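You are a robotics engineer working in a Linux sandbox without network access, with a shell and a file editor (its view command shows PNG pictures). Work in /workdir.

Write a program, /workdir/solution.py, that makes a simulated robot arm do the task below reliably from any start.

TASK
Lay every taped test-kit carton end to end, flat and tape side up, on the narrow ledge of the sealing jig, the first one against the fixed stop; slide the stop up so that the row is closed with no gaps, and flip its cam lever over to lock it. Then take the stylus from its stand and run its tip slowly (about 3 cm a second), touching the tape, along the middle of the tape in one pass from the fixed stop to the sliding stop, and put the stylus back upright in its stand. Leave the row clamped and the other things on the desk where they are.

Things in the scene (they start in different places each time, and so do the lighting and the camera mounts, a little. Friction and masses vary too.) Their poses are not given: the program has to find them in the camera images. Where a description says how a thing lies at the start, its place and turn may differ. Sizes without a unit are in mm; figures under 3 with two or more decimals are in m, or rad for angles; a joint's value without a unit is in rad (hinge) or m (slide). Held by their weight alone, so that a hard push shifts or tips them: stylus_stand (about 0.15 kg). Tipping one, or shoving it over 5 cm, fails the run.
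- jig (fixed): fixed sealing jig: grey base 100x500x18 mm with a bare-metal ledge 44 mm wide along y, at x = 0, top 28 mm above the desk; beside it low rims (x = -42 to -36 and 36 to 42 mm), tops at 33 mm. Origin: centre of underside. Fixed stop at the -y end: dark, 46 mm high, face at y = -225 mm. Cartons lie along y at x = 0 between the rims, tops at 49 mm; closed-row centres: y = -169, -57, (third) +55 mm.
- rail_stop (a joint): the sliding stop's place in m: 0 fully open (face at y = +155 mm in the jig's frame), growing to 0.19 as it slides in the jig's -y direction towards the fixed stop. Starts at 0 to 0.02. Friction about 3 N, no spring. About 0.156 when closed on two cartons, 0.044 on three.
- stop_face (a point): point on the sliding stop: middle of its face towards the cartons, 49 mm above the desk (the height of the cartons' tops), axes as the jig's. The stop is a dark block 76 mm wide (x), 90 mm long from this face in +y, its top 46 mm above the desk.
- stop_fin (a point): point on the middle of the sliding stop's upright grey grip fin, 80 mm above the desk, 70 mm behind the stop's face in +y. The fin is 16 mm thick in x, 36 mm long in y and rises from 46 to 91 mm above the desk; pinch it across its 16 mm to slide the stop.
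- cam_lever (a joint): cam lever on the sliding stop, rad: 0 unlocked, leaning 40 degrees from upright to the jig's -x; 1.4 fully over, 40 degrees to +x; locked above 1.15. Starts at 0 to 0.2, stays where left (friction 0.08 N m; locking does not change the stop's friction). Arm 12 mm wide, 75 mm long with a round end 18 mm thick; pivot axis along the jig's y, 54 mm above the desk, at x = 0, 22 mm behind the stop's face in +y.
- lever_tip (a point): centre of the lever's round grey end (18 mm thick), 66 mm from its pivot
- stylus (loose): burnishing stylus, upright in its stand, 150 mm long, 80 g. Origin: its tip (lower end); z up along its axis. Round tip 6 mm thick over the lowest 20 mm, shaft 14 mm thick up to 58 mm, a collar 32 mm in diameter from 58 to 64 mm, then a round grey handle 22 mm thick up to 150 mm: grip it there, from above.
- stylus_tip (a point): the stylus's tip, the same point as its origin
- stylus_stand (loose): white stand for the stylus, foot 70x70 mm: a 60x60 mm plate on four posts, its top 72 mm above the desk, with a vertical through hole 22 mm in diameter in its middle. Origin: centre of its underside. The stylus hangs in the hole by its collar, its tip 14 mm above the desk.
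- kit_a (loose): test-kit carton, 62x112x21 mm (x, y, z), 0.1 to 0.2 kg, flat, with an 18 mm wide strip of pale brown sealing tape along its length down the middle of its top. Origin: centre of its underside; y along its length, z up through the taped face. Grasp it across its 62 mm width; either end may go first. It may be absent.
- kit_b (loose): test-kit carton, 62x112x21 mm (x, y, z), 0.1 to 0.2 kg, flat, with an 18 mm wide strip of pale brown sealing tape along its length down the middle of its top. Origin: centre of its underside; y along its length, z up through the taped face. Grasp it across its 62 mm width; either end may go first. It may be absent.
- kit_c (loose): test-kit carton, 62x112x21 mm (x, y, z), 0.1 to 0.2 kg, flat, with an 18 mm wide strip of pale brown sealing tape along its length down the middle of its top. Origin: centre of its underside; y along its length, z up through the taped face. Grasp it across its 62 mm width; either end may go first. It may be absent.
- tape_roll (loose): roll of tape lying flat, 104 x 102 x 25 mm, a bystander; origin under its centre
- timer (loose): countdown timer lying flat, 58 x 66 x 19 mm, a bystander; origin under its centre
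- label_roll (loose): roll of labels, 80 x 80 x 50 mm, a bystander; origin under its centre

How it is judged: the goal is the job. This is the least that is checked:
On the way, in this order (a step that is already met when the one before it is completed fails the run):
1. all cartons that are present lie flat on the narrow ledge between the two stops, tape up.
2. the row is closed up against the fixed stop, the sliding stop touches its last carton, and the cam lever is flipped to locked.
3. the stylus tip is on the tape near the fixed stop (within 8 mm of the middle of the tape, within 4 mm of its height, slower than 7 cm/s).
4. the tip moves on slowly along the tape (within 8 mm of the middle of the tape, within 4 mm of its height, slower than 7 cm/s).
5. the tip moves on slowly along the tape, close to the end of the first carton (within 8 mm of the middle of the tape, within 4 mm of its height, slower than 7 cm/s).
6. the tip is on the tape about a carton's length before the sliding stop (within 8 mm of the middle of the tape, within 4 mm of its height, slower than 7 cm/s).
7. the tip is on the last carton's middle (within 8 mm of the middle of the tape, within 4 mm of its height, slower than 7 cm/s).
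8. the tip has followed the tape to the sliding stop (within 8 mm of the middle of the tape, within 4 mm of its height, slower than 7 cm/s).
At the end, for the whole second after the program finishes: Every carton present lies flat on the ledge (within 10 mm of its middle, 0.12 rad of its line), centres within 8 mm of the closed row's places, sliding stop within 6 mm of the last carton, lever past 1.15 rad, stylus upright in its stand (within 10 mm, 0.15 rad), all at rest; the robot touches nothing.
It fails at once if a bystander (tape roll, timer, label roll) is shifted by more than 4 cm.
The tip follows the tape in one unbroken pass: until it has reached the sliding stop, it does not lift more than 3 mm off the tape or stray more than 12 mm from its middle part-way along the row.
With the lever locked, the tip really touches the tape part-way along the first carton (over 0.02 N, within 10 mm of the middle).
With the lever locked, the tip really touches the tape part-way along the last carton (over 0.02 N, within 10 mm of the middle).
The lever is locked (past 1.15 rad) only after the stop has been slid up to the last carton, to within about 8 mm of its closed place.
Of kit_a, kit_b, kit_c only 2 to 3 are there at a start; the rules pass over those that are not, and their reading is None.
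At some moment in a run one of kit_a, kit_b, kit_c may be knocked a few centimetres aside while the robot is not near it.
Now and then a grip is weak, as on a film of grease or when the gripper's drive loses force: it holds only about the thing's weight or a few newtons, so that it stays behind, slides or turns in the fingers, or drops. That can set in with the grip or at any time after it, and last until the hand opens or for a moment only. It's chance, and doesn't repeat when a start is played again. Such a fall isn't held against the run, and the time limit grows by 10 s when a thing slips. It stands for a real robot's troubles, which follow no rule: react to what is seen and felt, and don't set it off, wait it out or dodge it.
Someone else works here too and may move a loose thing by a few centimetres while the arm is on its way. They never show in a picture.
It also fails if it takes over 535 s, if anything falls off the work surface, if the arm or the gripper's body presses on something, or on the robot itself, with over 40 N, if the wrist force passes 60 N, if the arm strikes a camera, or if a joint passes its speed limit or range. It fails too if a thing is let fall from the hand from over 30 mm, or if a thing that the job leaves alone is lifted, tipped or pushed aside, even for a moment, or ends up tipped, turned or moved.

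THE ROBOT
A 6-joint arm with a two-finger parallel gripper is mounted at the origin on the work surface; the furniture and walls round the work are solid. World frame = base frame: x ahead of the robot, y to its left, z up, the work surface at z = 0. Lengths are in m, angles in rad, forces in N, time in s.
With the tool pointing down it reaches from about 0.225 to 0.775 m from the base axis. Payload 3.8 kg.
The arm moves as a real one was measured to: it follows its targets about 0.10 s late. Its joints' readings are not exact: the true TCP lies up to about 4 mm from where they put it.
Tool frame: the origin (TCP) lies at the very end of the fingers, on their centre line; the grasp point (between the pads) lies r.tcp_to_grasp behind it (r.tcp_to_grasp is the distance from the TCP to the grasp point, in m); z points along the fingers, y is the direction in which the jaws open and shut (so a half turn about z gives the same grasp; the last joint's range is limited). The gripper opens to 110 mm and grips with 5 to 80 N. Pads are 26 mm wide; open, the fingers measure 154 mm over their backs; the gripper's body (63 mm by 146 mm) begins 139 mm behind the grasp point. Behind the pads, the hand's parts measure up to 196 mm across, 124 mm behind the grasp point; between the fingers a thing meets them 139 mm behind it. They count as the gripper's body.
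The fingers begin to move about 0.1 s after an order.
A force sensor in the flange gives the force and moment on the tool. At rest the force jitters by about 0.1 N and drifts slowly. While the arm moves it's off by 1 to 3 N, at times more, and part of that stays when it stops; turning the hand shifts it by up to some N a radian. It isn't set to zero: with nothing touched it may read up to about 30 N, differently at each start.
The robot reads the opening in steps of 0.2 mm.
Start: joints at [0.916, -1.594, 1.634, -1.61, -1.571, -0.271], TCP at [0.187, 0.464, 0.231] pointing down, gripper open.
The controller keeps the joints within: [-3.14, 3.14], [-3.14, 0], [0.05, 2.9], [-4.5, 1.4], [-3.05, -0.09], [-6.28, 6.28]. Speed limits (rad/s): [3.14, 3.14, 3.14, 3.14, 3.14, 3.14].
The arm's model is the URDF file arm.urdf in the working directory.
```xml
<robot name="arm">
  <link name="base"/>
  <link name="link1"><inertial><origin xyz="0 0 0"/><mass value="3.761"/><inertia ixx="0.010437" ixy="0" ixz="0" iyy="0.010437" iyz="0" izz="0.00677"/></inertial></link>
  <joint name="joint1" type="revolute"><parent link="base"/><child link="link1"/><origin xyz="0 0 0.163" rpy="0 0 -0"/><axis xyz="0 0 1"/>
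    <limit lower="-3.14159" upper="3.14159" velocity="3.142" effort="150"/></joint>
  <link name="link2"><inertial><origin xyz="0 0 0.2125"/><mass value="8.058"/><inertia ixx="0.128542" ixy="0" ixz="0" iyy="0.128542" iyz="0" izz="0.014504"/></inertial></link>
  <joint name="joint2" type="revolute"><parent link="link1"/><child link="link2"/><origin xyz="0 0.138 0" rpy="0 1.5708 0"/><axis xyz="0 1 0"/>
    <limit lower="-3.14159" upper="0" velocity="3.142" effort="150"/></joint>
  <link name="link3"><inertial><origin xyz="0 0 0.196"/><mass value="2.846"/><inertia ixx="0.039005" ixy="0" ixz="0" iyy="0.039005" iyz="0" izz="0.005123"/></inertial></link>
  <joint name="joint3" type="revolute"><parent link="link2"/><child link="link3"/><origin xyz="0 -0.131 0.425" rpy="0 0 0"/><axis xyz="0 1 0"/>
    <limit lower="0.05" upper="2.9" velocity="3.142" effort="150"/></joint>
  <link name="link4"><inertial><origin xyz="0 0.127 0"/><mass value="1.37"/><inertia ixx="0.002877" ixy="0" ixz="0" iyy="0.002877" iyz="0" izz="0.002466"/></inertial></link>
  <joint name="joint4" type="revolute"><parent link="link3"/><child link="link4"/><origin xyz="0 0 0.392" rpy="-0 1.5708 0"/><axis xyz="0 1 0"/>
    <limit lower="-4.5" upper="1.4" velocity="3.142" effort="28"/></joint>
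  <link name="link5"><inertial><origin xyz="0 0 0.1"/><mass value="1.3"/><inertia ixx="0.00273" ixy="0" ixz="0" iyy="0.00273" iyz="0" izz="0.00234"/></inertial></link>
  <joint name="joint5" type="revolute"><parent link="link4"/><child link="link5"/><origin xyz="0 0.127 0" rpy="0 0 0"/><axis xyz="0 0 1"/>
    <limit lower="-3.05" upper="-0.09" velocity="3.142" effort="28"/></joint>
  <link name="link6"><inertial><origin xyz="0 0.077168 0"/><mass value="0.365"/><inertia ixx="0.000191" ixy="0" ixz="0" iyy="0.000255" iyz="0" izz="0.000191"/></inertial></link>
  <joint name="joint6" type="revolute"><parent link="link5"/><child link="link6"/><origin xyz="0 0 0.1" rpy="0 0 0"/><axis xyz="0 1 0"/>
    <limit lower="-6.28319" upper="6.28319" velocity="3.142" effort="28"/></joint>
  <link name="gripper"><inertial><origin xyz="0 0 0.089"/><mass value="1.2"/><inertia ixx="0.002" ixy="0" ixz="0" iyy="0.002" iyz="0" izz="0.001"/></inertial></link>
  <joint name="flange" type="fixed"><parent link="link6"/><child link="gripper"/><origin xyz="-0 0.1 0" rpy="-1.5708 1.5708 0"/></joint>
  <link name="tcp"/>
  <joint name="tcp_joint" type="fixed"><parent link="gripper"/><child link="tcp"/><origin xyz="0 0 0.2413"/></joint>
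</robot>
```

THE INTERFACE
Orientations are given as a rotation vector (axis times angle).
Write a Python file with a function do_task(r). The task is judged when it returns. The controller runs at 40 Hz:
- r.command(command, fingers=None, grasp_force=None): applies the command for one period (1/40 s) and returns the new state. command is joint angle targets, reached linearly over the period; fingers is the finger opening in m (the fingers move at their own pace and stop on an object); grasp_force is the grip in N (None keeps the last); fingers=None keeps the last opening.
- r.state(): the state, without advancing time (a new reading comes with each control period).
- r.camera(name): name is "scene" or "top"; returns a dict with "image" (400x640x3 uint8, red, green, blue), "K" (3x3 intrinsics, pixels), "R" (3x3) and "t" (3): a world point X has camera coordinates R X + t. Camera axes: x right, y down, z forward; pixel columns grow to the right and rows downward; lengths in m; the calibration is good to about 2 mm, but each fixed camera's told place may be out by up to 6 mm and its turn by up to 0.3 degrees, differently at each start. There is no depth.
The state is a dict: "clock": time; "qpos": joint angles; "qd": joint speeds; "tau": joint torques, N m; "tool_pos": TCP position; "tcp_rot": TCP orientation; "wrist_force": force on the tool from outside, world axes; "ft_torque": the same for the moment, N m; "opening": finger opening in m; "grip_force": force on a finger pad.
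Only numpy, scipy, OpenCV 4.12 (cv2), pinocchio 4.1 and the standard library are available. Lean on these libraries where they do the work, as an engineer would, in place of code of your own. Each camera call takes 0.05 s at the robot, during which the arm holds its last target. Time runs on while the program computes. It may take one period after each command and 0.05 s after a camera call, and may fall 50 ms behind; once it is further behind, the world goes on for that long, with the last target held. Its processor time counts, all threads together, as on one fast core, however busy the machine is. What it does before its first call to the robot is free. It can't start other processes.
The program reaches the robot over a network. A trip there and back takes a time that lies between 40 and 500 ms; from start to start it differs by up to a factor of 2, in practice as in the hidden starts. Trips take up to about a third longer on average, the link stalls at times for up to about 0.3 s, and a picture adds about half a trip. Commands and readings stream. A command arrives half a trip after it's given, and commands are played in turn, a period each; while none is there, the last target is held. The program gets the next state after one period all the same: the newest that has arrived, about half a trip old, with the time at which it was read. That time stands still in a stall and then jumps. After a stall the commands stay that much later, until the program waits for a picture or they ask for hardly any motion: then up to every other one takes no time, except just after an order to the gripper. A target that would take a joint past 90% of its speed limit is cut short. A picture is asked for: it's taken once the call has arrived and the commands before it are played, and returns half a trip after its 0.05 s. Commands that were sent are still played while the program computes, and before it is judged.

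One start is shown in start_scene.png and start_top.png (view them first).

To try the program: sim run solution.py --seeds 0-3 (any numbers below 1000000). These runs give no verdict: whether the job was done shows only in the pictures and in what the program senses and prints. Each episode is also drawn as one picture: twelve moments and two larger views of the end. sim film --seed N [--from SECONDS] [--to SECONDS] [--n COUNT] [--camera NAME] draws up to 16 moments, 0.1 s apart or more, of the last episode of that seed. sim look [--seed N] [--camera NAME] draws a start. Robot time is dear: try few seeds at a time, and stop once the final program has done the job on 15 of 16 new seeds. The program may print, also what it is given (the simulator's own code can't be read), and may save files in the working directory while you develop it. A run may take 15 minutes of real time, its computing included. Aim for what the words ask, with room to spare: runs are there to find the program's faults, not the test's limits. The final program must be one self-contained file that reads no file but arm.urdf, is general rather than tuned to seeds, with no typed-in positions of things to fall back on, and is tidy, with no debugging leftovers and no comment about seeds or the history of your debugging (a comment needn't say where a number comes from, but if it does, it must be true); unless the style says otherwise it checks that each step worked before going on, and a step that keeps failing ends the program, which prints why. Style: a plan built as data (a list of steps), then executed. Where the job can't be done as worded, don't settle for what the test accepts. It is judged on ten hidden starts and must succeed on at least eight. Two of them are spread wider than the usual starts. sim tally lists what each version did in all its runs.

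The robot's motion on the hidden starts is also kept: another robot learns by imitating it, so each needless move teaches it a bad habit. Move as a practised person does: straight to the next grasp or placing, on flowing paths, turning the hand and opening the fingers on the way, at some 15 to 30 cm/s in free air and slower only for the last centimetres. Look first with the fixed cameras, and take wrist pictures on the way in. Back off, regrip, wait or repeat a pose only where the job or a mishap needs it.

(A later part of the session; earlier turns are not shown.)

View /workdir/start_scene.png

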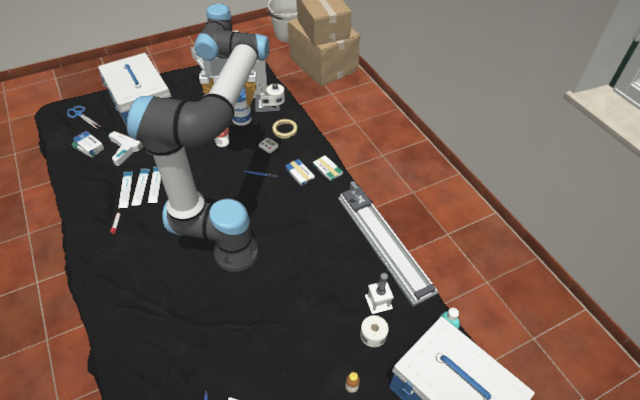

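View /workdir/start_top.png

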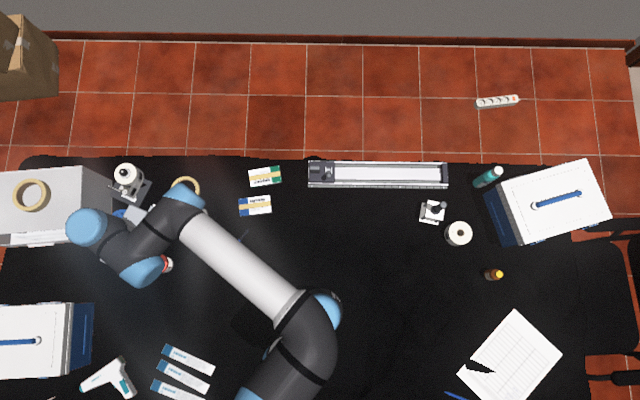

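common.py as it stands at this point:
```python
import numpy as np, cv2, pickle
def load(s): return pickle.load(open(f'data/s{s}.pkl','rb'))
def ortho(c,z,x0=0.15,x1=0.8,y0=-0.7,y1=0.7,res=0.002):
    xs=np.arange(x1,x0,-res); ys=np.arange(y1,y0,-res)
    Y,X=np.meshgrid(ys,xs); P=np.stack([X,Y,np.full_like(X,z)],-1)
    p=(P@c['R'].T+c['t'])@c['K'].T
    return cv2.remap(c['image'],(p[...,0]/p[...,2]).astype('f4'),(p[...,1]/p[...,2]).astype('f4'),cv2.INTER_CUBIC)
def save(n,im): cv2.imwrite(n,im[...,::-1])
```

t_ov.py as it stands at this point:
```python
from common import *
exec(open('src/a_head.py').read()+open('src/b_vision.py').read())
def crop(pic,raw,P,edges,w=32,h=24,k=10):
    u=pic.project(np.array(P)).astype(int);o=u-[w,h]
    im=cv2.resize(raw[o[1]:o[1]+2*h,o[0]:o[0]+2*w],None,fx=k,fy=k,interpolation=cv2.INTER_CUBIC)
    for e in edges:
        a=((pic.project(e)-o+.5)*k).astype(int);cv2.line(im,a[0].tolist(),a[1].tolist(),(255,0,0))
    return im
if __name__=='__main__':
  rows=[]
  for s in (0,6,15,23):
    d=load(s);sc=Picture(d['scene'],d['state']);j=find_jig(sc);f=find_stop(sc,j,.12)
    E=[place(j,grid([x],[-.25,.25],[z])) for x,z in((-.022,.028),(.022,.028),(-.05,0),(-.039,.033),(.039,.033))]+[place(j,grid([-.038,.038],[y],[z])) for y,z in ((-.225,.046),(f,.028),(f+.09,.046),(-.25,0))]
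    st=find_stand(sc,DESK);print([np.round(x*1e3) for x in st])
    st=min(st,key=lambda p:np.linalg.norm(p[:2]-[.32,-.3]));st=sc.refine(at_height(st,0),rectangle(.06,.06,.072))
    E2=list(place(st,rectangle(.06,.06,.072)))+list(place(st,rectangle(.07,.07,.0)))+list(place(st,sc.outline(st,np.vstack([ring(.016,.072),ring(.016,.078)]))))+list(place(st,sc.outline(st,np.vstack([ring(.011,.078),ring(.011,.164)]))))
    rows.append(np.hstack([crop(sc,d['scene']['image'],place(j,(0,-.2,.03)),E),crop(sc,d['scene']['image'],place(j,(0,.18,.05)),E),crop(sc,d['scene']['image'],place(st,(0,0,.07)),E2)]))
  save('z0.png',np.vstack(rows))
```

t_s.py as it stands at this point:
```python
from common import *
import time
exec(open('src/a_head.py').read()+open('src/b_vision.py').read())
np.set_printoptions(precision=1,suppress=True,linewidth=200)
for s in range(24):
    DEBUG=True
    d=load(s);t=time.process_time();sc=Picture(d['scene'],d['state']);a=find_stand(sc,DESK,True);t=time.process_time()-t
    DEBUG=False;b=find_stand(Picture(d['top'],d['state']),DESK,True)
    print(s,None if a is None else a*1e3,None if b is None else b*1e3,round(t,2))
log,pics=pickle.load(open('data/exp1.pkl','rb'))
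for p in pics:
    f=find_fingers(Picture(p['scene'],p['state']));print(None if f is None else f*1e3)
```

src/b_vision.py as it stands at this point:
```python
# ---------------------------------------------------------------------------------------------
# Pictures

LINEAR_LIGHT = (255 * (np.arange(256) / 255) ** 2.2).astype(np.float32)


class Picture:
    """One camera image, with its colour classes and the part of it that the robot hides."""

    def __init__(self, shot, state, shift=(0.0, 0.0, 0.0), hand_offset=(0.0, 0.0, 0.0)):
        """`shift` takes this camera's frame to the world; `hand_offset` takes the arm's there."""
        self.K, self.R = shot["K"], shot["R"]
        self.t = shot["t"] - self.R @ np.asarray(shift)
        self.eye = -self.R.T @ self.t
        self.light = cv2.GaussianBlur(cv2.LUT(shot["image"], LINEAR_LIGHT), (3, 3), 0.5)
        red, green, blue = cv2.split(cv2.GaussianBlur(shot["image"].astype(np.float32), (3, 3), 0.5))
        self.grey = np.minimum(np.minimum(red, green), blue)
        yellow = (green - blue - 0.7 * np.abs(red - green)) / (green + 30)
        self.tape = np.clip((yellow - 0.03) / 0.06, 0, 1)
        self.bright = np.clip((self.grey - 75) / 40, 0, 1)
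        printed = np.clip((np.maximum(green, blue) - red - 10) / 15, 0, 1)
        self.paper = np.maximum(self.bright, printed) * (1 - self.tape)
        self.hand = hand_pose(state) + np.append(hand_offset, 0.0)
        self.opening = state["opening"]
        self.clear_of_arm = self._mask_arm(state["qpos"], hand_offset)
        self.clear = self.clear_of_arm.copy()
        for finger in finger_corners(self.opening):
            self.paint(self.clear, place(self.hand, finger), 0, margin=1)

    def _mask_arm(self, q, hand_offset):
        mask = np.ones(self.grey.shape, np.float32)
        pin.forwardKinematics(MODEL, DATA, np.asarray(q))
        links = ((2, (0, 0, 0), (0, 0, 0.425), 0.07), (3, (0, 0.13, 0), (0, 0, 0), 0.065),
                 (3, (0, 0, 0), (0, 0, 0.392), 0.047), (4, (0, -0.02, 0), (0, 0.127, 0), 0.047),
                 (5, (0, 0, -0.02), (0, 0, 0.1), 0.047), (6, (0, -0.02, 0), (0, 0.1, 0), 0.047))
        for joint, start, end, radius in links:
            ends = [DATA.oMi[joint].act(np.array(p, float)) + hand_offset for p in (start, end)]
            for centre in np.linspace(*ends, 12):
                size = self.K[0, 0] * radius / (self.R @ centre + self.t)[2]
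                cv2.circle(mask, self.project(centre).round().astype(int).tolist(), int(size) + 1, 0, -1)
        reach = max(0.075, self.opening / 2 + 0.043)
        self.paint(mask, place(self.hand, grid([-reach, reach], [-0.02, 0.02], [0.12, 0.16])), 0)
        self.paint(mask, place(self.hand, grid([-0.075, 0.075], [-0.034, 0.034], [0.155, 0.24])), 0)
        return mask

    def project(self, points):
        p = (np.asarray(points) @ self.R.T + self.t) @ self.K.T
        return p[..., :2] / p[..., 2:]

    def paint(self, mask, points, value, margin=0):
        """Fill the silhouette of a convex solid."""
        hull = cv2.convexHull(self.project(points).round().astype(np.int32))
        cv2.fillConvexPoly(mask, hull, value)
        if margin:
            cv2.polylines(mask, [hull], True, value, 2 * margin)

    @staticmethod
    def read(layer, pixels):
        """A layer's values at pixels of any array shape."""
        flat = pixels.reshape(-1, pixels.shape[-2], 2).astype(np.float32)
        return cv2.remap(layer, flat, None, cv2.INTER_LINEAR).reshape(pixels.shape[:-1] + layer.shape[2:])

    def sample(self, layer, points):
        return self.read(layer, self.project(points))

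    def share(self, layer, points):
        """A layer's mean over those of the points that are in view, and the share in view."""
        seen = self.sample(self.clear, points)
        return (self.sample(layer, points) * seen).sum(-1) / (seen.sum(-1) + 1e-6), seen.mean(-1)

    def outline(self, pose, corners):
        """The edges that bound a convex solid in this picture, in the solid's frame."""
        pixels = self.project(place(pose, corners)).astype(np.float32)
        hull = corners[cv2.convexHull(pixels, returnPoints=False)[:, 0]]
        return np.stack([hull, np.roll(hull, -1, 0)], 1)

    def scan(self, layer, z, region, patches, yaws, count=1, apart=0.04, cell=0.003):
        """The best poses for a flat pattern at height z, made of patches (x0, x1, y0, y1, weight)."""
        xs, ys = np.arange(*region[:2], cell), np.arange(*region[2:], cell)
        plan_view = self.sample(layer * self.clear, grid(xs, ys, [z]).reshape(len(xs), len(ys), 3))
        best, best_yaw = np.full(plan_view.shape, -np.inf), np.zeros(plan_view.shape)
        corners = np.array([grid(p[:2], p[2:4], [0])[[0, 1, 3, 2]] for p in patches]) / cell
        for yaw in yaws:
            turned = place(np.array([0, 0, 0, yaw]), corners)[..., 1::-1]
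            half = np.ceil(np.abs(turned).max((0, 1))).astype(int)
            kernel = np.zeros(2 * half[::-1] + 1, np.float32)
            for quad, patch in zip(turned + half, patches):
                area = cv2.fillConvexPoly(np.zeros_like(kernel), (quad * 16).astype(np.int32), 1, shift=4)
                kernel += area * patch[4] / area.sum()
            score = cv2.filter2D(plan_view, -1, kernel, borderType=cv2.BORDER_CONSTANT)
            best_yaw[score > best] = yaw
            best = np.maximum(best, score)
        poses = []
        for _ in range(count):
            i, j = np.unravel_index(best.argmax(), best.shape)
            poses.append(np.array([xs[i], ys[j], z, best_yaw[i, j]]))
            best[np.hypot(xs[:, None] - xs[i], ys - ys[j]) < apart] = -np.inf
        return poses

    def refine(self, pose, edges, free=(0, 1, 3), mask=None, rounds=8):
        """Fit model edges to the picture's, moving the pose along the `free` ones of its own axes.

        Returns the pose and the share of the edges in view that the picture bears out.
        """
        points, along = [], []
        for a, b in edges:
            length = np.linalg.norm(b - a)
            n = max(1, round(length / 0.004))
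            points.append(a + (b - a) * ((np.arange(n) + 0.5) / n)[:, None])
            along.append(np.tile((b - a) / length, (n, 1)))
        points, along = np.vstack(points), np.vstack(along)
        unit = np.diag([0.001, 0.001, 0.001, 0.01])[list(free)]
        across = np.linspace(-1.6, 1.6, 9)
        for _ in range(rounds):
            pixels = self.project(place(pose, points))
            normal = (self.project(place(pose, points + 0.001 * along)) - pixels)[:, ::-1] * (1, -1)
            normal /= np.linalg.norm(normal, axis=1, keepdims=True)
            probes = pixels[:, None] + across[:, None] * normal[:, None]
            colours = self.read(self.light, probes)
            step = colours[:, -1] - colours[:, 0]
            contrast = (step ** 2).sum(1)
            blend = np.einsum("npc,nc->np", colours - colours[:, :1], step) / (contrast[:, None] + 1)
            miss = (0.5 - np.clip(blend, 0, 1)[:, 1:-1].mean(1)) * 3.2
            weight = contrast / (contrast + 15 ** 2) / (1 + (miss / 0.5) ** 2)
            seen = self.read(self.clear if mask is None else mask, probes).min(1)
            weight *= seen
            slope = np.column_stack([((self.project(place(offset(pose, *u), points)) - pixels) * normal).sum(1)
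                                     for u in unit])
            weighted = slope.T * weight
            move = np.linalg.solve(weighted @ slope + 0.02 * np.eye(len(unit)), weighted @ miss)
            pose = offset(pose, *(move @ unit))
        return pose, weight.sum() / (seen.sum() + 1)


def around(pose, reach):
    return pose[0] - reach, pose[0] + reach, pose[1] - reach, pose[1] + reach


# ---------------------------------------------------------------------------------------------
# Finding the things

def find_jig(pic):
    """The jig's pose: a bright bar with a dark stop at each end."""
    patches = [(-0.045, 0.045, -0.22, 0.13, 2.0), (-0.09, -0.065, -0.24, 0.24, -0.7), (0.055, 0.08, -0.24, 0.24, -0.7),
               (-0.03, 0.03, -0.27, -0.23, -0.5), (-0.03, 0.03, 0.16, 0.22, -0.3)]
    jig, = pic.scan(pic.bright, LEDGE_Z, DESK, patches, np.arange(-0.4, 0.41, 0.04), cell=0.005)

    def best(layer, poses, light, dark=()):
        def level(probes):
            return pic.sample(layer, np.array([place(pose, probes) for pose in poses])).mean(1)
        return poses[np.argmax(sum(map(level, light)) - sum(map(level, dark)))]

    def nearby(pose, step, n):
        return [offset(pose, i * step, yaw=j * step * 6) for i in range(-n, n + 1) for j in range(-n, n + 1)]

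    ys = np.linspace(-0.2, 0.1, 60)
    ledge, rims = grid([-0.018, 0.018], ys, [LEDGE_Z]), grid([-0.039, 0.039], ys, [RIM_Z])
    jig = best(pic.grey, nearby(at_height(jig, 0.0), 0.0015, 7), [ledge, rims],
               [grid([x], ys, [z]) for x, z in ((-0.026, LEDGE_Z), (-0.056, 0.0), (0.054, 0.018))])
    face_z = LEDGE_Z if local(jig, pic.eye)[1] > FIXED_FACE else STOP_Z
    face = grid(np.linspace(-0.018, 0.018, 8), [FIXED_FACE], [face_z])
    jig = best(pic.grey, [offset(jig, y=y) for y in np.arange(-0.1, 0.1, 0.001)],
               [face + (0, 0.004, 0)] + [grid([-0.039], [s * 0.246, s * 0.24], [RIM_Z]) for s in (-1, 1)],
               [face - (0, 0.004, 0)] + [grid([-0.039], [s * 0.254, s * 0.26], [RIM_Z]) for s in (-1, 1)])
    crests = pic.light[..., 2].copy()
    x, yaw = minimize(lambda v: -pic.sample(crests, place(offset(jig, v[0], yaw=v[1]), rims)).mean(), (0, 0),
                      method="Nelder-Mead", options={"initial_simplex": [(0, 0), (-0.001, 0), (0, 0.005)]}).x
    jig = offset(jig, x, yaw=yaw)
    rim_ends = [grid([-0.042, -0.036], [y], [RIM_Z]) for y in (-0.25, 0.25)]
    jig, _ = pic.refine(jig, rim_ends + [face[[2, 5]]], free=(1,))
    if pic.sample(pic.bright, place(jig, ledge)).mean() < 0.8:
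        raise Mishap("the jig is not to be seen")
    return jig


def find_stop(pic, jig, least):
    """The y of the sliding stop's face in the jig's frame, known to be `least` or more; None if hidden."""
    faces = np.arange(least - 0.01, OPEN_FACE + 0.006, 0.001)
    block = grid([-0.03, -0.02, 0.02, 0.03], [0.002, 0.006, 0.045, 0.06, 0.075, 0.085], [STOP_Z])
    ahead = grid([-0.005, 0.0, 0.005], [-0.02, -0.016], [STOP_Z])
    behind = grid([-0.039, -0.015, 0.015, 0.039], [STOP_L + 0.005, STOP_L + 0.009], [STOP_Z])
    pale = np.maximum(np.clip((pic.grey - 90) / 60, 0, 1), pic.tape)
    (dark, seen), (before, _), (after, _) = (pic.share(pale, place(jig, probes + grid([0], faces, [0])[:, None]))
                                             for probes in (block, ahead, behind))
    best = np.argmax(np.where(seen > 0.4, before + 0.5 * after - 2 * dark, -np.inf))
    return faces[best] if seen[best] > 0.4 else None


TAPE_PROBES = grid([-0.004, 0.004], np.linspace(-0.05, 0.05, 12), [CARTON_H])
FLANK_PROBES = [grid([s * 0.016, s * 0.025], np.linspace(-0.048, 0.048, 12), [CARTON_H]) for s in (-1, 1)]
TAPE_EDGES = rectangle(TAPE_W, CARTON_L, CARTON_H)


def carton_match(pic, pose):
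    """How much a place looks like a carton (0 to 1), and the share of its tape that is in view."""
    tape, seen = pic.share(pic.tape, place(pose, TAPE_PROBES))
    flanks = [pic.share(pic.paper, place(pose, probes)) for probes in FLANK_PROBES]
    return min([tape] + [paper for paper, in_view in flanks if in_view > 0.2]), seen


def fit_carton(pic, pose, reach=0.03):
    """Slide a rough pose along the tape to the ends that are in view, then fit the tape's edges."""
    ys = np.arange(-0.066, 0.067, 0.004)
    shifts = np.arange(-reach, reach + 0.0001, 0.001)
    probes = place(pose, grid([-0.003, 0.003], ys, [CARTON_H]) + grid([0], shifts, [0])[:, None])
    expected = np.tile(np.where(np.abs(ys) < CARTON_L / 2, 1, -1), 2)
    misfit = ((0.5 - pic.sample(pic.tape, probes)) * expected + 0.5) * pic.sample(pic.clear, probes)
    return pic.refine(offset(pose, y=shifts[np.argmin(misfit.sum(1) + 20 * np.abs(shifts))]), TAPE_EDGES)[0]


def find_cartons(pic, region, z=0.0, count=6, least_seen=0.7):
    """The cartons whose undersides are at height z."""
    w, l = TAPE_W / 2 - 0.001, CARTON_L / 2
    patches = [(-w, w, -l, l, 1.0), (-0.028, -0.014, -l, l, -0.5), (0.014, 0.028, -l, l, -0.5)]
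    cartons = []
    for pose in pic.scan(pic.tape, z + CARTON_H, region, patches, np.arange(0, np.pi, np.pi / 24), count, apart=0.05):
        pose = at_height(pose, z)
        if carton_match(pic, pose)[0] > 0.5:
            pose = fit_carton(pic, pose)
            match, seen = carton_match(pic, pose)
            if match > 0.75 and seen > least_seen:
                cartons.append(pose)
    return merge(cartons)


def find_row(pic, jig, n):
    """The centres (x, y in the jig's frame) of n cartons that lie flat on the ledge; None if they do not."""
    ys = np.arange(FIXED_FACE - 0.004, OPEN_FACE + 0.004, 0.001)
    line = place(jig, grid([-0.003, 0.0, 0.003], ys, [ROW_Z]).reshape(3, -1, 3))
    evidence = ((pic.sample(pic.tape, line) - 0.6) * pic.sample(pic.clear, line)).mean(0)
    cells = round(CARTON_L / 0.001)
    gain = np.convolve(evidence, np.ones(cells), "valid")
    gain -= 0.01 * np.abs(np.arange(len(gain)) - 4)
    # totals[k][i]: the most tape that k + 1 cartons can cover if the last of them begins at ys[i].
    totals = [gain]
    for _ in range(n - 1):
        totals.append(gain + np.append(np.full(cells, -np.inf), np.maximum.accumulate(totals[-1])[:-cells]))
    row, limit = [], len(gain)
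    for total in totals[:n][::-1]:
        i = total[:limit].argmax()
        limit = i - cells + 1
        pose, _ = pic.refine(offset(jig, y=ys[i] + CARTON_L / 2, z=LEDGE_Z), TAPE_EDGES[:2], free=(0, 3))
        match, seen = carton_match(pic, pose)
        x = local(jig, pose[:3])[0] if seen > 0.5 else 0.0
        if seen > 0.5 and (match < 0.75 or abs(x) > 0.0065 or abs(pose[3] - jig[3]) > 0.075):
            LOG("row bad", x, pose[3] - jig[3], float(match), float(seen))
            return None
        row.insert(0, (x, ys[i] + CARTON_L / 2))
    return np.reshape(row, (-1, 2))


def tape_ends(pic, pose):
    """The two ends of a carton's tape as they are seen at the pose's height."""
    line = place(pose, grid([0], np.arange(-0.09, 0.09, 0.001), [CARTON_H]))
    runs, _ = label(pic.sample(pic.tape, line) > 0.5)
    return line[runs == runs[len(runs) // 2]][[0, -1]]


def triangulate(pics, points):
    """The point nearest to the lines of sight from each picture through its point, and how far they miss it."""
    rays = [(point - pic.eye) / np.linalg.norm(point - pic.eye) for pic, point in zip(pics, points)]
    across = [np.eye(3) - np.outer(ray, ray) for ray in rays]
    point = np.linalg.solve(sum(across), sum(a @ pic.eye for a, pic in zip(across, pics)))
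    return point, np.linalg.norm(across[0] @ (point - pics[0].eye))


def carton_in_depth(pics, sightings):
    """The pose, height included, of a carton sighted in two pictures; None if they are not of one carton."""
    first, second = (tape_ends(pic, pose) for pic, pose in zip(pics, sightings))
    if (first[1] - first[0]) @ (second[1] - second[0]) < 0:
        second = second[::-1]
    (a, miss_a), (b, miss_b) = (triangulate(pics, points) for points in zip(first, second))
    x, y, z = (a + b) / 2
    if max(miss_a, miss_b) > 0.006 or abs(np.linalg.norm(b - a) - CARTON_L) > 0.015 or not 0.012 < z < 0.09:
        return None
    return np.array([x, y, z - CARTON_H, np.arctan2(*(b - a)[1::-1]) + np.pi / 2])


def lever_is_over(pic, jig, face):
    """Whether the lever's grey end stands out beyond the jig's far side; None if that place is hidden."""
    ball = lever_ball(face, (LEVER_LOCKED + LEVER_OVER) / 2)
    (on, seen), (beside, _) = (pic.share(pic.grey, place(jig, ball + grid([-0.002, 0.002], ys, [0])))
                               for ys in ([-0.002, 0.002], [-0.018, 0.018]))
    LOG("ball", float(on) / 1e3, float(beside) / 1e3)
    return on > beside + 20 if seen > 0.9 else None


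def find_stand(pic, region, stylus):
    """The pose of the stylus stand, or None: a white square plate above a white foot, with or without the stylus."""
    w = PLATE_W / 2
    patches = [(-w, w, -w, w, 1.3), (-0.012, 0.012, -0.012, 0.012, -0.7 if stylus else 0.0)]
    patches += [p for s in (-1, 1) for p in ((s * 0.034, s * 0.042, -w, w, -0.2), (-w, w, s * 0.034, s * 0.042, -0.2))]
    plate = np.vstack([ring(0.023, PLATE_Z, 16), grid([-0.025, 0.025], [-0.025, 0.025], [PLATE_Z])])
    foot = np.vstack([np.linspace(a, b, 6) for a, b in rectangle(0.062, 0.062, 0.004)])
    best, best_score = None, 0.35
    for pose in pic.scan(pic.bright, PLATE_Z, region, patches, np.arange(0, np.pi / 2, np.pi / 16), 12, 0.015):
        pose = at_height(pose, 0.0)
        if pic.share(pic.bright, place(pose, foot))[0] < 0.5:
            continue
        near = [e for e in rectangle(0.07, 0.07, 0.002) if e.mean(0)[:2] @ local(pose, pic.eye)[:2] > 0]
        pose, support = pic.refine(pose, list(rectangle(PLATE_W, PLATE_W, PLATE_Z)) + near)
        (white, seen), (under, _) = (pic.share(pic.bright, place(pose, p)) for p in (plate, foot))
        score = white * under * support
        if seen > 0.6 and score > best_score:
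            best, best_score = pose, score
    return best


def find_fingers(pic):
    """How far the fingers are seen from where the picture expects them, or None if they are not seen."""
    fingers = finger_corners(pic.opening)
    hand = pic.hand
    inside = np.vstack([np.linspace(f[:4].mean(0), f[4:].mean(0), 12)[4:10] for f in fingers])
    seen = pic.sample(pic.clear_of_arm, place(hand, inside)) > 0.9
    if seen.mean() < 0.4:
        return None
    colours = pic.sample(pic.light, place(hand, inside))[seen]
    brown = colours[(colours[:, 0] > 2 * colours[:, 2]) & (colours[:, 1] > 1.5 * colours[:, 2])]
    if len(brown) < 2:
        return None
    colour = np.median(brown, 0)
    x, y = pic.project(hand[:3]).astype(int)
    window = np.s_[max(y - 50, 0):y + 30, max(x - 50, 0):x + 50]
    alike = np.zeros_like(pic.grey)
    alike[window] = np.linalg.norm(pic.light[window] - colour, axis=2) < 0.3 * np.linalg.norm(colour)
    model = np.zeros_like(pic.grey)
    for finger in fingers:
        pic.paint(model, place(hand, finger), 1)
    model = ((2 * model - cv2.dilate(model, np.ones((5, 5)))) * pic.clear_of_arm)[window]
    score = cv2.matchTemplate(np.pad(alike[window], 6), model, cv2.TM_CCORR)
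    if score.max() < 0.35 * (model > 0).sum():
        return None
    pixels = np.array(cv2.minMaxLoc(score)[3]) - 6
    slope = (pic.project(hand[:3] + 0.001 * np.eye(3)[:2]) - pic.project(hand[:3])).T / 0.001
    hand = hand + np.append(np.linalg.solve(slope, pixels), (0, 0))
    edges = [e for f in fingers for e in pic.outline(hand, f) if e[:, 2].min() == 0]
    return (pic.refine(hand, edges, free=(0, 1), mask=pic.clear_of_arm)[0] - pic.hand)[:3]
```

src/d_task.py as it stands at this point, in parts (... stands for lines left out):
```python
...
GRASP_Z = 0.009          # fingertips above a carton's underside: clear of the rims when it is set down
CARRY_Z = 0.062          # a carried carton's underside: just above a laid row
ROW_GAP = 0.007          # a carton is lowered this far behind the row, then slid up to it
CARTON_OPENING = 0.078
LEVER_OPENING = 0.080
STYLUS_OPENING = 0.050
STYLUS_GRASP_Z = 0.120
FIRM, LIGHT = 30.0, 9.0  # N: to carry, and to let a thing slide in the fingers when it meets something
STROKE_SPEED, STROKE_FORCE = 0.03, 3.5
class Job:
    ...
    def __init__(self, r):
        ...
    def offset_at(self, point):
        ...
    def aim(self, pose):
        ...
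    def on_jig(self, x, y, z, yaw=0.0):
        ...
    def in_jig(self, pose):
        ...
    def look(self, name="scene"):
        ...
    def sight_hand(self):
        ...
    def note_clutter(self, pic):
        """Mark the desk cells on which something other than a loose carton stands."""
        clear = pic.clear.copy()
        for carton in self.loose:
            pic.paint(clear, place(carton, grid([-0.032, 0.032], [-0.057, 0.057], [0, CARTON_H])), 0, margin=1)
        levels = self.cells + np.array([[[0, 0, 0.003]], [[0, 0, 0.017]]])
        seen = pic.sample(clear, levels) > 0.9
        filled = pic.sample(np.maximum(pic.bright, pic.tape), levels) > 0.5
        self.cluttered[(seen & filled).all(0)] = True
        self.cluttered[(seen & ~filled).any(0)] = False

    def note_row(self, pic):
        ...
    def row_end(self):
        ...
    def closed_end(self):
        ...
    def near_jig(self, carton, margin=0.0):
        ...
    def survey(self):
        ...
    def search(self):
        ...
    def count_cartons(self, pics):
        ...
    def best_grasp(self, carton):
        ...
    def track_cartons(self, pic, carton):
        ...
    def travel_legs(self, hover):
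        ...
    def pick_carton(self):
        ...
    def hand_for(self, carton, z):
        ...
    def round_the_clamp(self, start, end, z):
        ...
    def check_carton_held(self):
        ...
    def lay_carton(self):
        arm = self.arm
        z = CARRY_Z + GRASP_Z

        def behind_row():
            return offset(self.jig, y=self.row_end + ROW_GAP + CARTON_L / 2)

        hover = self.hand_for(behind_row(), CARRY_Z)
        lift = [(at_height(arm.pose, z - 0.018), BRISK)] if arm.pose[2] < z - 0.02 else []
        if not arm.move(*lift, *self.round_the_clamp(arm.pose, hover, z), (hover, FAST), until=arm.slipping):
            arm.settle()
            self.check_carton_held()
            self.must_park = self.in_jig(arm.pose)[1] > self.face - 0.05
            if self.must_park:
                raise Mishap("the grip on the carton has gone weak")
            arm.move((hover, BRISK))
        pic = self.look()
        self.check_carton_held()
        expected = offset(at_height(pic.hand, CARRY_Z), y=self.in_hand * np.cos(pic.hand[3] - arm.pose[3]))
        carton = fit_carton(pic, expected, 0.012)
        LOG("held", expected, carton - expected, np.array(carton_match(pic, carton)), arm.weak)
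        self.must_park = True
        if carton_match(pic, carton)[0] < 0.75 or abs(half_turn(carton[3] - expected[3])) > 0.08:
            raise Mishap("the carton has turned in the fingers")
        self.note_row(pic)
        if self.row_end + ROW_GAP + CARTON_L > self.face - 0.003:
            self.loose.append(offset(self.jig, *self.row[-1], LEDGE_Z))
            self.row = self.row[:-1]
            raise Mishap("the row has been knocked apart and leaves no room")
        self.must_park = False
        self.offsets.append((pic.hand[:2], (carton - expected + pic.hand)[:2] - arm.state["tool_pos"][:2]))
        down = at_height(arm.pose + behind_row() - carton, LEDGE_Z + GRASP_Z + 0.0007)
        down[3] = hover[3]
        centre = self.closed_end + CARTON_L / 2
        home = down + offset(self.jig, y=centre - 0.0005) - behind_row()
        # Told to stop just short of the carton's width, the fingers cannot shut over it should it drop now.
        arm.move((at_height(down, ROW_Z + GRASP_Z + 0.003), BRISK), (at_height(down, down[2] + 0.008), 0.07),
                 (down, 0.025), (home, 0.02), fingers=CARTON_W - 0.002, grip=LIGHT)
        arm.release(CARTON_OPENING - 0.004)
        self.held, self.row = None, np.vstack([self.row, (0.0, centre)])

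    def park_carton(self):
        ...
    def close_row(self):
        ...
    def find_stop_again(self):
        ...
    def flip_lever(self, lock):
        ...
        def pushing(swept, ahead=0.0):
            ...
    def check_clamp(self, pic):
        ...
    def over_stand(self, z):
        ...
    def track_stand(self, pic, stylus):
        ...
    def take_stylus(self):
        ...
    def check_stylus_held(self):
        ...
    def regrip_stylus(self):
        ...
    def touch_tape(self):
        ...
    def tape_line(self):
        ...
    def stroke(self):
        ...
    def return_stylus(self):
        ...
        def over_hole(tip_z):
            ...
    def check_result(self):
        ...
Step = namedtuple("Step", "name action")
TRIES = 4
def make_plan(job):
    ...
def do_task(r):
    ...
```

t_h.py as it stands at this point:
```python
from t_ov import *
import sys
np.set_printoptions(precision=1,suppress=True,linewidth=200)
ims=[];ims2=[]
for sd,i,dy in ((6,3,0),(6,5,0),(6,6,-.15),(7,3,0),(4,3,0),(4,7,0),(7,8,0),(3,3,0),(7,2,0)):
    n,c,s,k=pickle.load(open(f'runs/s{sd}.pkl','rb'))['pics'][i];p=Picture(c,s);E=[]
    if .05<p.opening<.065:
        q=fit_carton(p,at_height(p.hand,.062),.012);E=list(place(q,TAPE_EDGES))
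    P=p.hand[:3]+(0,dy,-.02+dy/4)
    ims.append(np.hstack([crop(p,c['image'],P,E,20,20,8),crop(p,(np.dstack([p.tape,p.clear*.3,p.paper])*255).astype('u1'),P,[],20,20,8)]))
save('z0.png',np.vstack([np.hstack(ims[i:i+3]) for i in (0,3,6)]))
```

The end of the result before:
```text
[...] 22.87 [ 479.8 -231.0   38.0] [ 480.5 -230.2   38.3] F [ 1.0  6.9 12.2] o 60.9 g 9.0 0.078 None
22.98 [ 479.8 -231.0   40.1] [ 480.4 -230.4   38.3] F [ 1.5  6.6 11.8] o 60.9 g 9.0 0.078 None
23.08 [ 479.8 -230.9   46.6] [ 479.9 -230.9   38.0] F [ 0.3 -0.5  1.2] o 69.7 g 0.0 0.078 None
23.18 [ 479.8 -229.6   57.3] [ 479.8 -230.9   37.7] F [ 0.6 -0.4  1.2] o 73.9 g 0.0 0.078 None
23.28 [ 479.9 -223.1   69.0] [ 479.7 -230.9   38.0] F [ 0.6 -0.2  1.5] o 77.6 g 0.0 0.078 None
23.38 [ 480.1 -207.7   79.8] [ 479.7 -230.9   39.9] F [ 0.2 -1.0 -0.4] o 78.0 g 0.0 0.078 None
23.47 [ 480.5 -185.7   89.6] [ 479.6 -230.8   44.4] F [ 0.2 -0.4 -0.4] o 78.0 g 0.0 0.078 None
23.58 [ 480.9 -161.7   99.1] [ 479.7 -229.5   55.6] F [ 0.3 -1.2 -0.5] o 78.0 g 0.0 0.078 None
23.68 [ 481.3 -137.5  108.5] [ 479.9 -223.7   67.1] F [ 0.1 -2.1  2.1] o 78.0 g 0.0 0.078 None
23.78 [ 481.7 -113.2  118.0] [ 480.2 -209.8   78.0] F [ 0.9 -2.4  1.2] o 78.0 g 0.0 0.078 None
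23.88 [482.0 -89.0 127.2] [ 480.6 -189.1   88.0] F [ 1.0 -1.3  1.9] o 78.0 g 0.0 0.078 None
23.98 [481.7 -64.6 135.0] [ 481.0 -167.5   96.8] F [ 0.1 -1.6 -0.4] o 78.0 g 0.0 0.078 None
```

```bash
cd /workdir; cat > ed.py <<'E'
class Ed:
    def __init__(s,f): s.f='/workdir/src/'+f; s.s=open(s.f).read()
    def rep(s,a,b):
        assert a in s.s,a
        s.s=s.s.replace(a,b); s.w()
    def between(s,a,b,new):
        i=s.s.index(a);j=s.s.index(b,i);s.s=s.s[:i]+new+s.s[j:]; s.w()
    def w(s): open(s.f,'w').write(s.s)
E
python - <<'E'
from ed import Ed
v=Ed('b_vision.py')
v.between("        printed = np.clip","        self.hand =","        self.value = np.maximum(np.maximum(red, green), blue)\n")
v.between("TAPE_PROBES =","def fit_carton",'''TAPE_EDGES = rectangle(TAPE_W, CARTON_L, CARTON_H)


def carton_match(pic, pose):
    """How much a place looks like a carton (0 to 1), and the share of its tape that is in view."""
    def lines(*xs):
        return place(pose, grid(xs, np.linspace(-0.05, 0.05, 14), [CARTON_H]))

    middle = lines(-0.004, 0.004)
    tape, seen = pic.share(pic.tape, middle)
    level = pic.sample(pic.value, middle)
    for side in (-1, 1):
        flank = lines(side * 0.015, side * 0.026)
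        in_view = pic.sample(pic.clear, flank) * pic.sample(pic.clear, middle)
        paper = (pic.sample(pic.value, flank) > 0.48 * level) * (1 - pic.sample(pic.tape, flank))
        if in_view.mean() > 0.2:
            tape = min(tape, np.average(paper, weights=in_view) + 0.1)
    return tape, seen


''')
v.rep("def fit_carton(pic, pose, reach=0.03):","def fit_carton(pic, pose, reach=0.03, free=(0, 1, 3)):")
v.rep("    return pic.refine(offset(pose, y=shifts[np.argmin(misfit.sum(1) + 20 * np.abs(shifts))]), TAPE_EDGES)[0]","    pose = offset(pose, y=shifts[np.argmin(misfit.sum(1) + 20 * np.abs(shifts))])\n    return pic.refine(pose, TAPE_EDGES, free)[0]")
v.rep("15 ** 2","8 ** 2")
v.between("def find_stop","TAPE_EDGES =",'''def find_stop(pic, jig, least):
    """The y of the sliding stop's face in the jig's frame, known to be `least` or more; None if hidden."""
    faces = np.arange(least - 0.01, OPEN_FACE + 0.006, 0.001)

    def level(layer, xs, ys, z=STOP_Z):
        return pic.share(layer, place(jig, grid(xs, ys, [z]) + grid([0], faces, [0])[:, None]))

    def step(y, side, xs=(-0.006, 0.0, 0.006), z=STOP_Z):
        light, dark = (level(pic.value, xs, [y + s * 0.003], z)[0] for s in (side, -side))
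        return np.tanh(2 * (light - dark) / (light + dark + 1))

    pale = np.maximum(np.clip((pic.grey - 90) / 60, 0, 1), pic.tape)
    block, seen = level(pale, [-0.03, -0.02, 0.02, 0.03], [0.004, 0.045, 0.06, 0.075, 0.085])
    score = level(pale, [-0.005, 0.0, 0.005], [-0.02, -0.012])[0] - 2 * block + step(0.0, -1) + step(STOP_L, 1)
    score += step(FIN_BACK - 0.018, 1, (-0.003, 0.003), FIN_TOP)
    best = np.argmax(np.where(seen > 0.4, score, -np.inf))
    return faces[best] if seen[best] > 0.4 else None


''')
t=Ed('d_task.py')
t.rep("carton = fit_carton(pic, expected, 0.012)","carton = fit_carton(pic, expected, 0.012, free=(0, 1))")
t.between("        if carton_match(pic, carton)[0] < 0.75 or","        if self.row_end + ROW_GAP",'''        if carton_match(pic, carton)[0] < 0.75 or abs(local(expected, carton[:3])[0]) > 0.007:
            raise Mishap("the carton has shifted in the fingers")
        pic.paint(pic.clear, place(carton, CARTON_CORNERS), 0, margin=1)
        self.note_row(pic)
''')
t.rep("grid([-0.032, 0.032], [-0.057, 0.057], [0, CARTON_H])","CARTON_CORNERS")
t.rep("(at_height(down, ROW_Z + GRASP_Z + 0.003), BRISK), (at_height(down, down[2] + 0.008), 0.07)","(at_height(down, z - 0.004), 0.06), (at_height(down, down[2] + 0.008), 0.07)")
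v.rep("TAPE_EDGES = rect","CARTON_CORNERS = grid([-CARTON_W / 2, CARTON_W / 2], [-CARTON_L / 2, CARTON_L / 2], [0.0, CARTON_H])\nTAPE_EDGES = rect")
E
cat > t_v2.py <<'E'
from common import *
exec(open('src/a_head.py').read()+open('src/b_vision.py').read())
np.set_printoptions(precision=1,suppress=True,linewidth=200)
def LOG(*a):pass
for s in range(24):
    d=load(s);sc=Picture(d['scene'],d['state']);j=find_jig(sc);tp=Picture(d['top'],d['state']);tp=Picture(d['top'],d['state'],(j-find_jig(tp))[:3])
    cs=find_cartons(sc,DESK);ct=find_cartons(tp,DESK)
    dk=sc.sample(sc.grey,grid(np.arange(.2,.5,.01),np.arange(-.5,.5,.01),[0]))
    print(s,np.array([find_stop(p,j,.135) for p in(tp,sc)])*1e3,len(cs),len(ct),np.array([carton_match(sc,c)[0] for c in cs])*100,np.percentile(dk,[30,50,62]))
E
python t_v2.py
python - <<'E'
from t_ov import *
ims=[]
for sd in (4,5,7):
  P=pickle.load(open(f'runs/s{sd}.pkl','rb'))['pics']
  row=[]
  for i in (-6,-4,-3):
    p=Picture(*P[i][1:3]);row.append(crop(p,P[i][1]['image'],p.hand[:3]-(0,0,.07),[],32,28))
  ims.append(np.hstack(row))
save('z0.png',np.vstack(ims))
E
```

View /workdir/z0.png

```text
0 [144. 135.] 3 3 [99.8 99.9 99.7] [49.  53.  58.2]
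1 [142. 139.] 2 2 [99.9 99. ] [38.7 39.4 40.1]
2 [138. 125.] 3 2 [99.  99.4 99.4] [37.8 39.  40.1]
3 [141. 134.] 3 3 [99.9 99.9 98.3] [41.  42.  43.4]
4 [149. 143.] 3 3 [ 99.7 100.  100. ] [45.5 48.6 53.2]
5 [150. 144.] 3 3 [ 99.9 100.   99.4] [38.6 39.4 40.6]
6 [139. 133.] 2 2 [99.6 98.6] [45.1 48.1 51.1]
7 [152. 141.] 3 1 [99.6 99.9 79.3] [41.5 43.7 47.2]
8 [138. 132.] 2 2 [99.7 99.2] [44.3 48.1 52.7]
9 [152. 149.] 3 2 [99.8 99.9 98.8] [36.9 37.9 38.8]
10 [145. 141.] 2 2 [99.8 99. ] [47.3 49.5 52.3]
11 [136. 132.] 3 3 [99.4 99.6 98. ] [38.1 39.3 40.8]
12 [151. 144.] 3 3 [100.   99.9  99.9] [37.7 48.  56.9]
13 [152. 144.] 2 2 [99.1 99.5] [37.7 38.6 39.4]
14 [137. 135.] 3 3 [99.9 99.9 99.6] [51.3 54.5 60.7]
15 [150. 149.] 3 3 [ 99.9 100.   99.3] [38.3 39.4 40.4]
16 [136. 132.] 3 3 [100.   99.4  98. ] [37.2 38.5 39.6]
17 [141. 137.] 3 3 [ 99.8 100.   98. ] [36.8 37.5 38.3]
18 [149. 142.] 2 2 [99.9 99.4] [45.1 48.5 52.3]
19 [135. 131.] 3 2 [99.9 99.9 98.2] [37.2 38.3 39.5]
20 [141. 125.] 2 2 [99.5 99. ] [40.7 41.6 42.9]
21 [149. 145.] 3 2 [100.   98.9  99.9] [37.5 38.2 38.9]
22 [144. 137.] 3 3 [100.   99.4  99.7] [48.8 52.8 63.5]
23 [139. 130.] 2 1 [98.5 99.7] [42.6 44.7 46.8]
```

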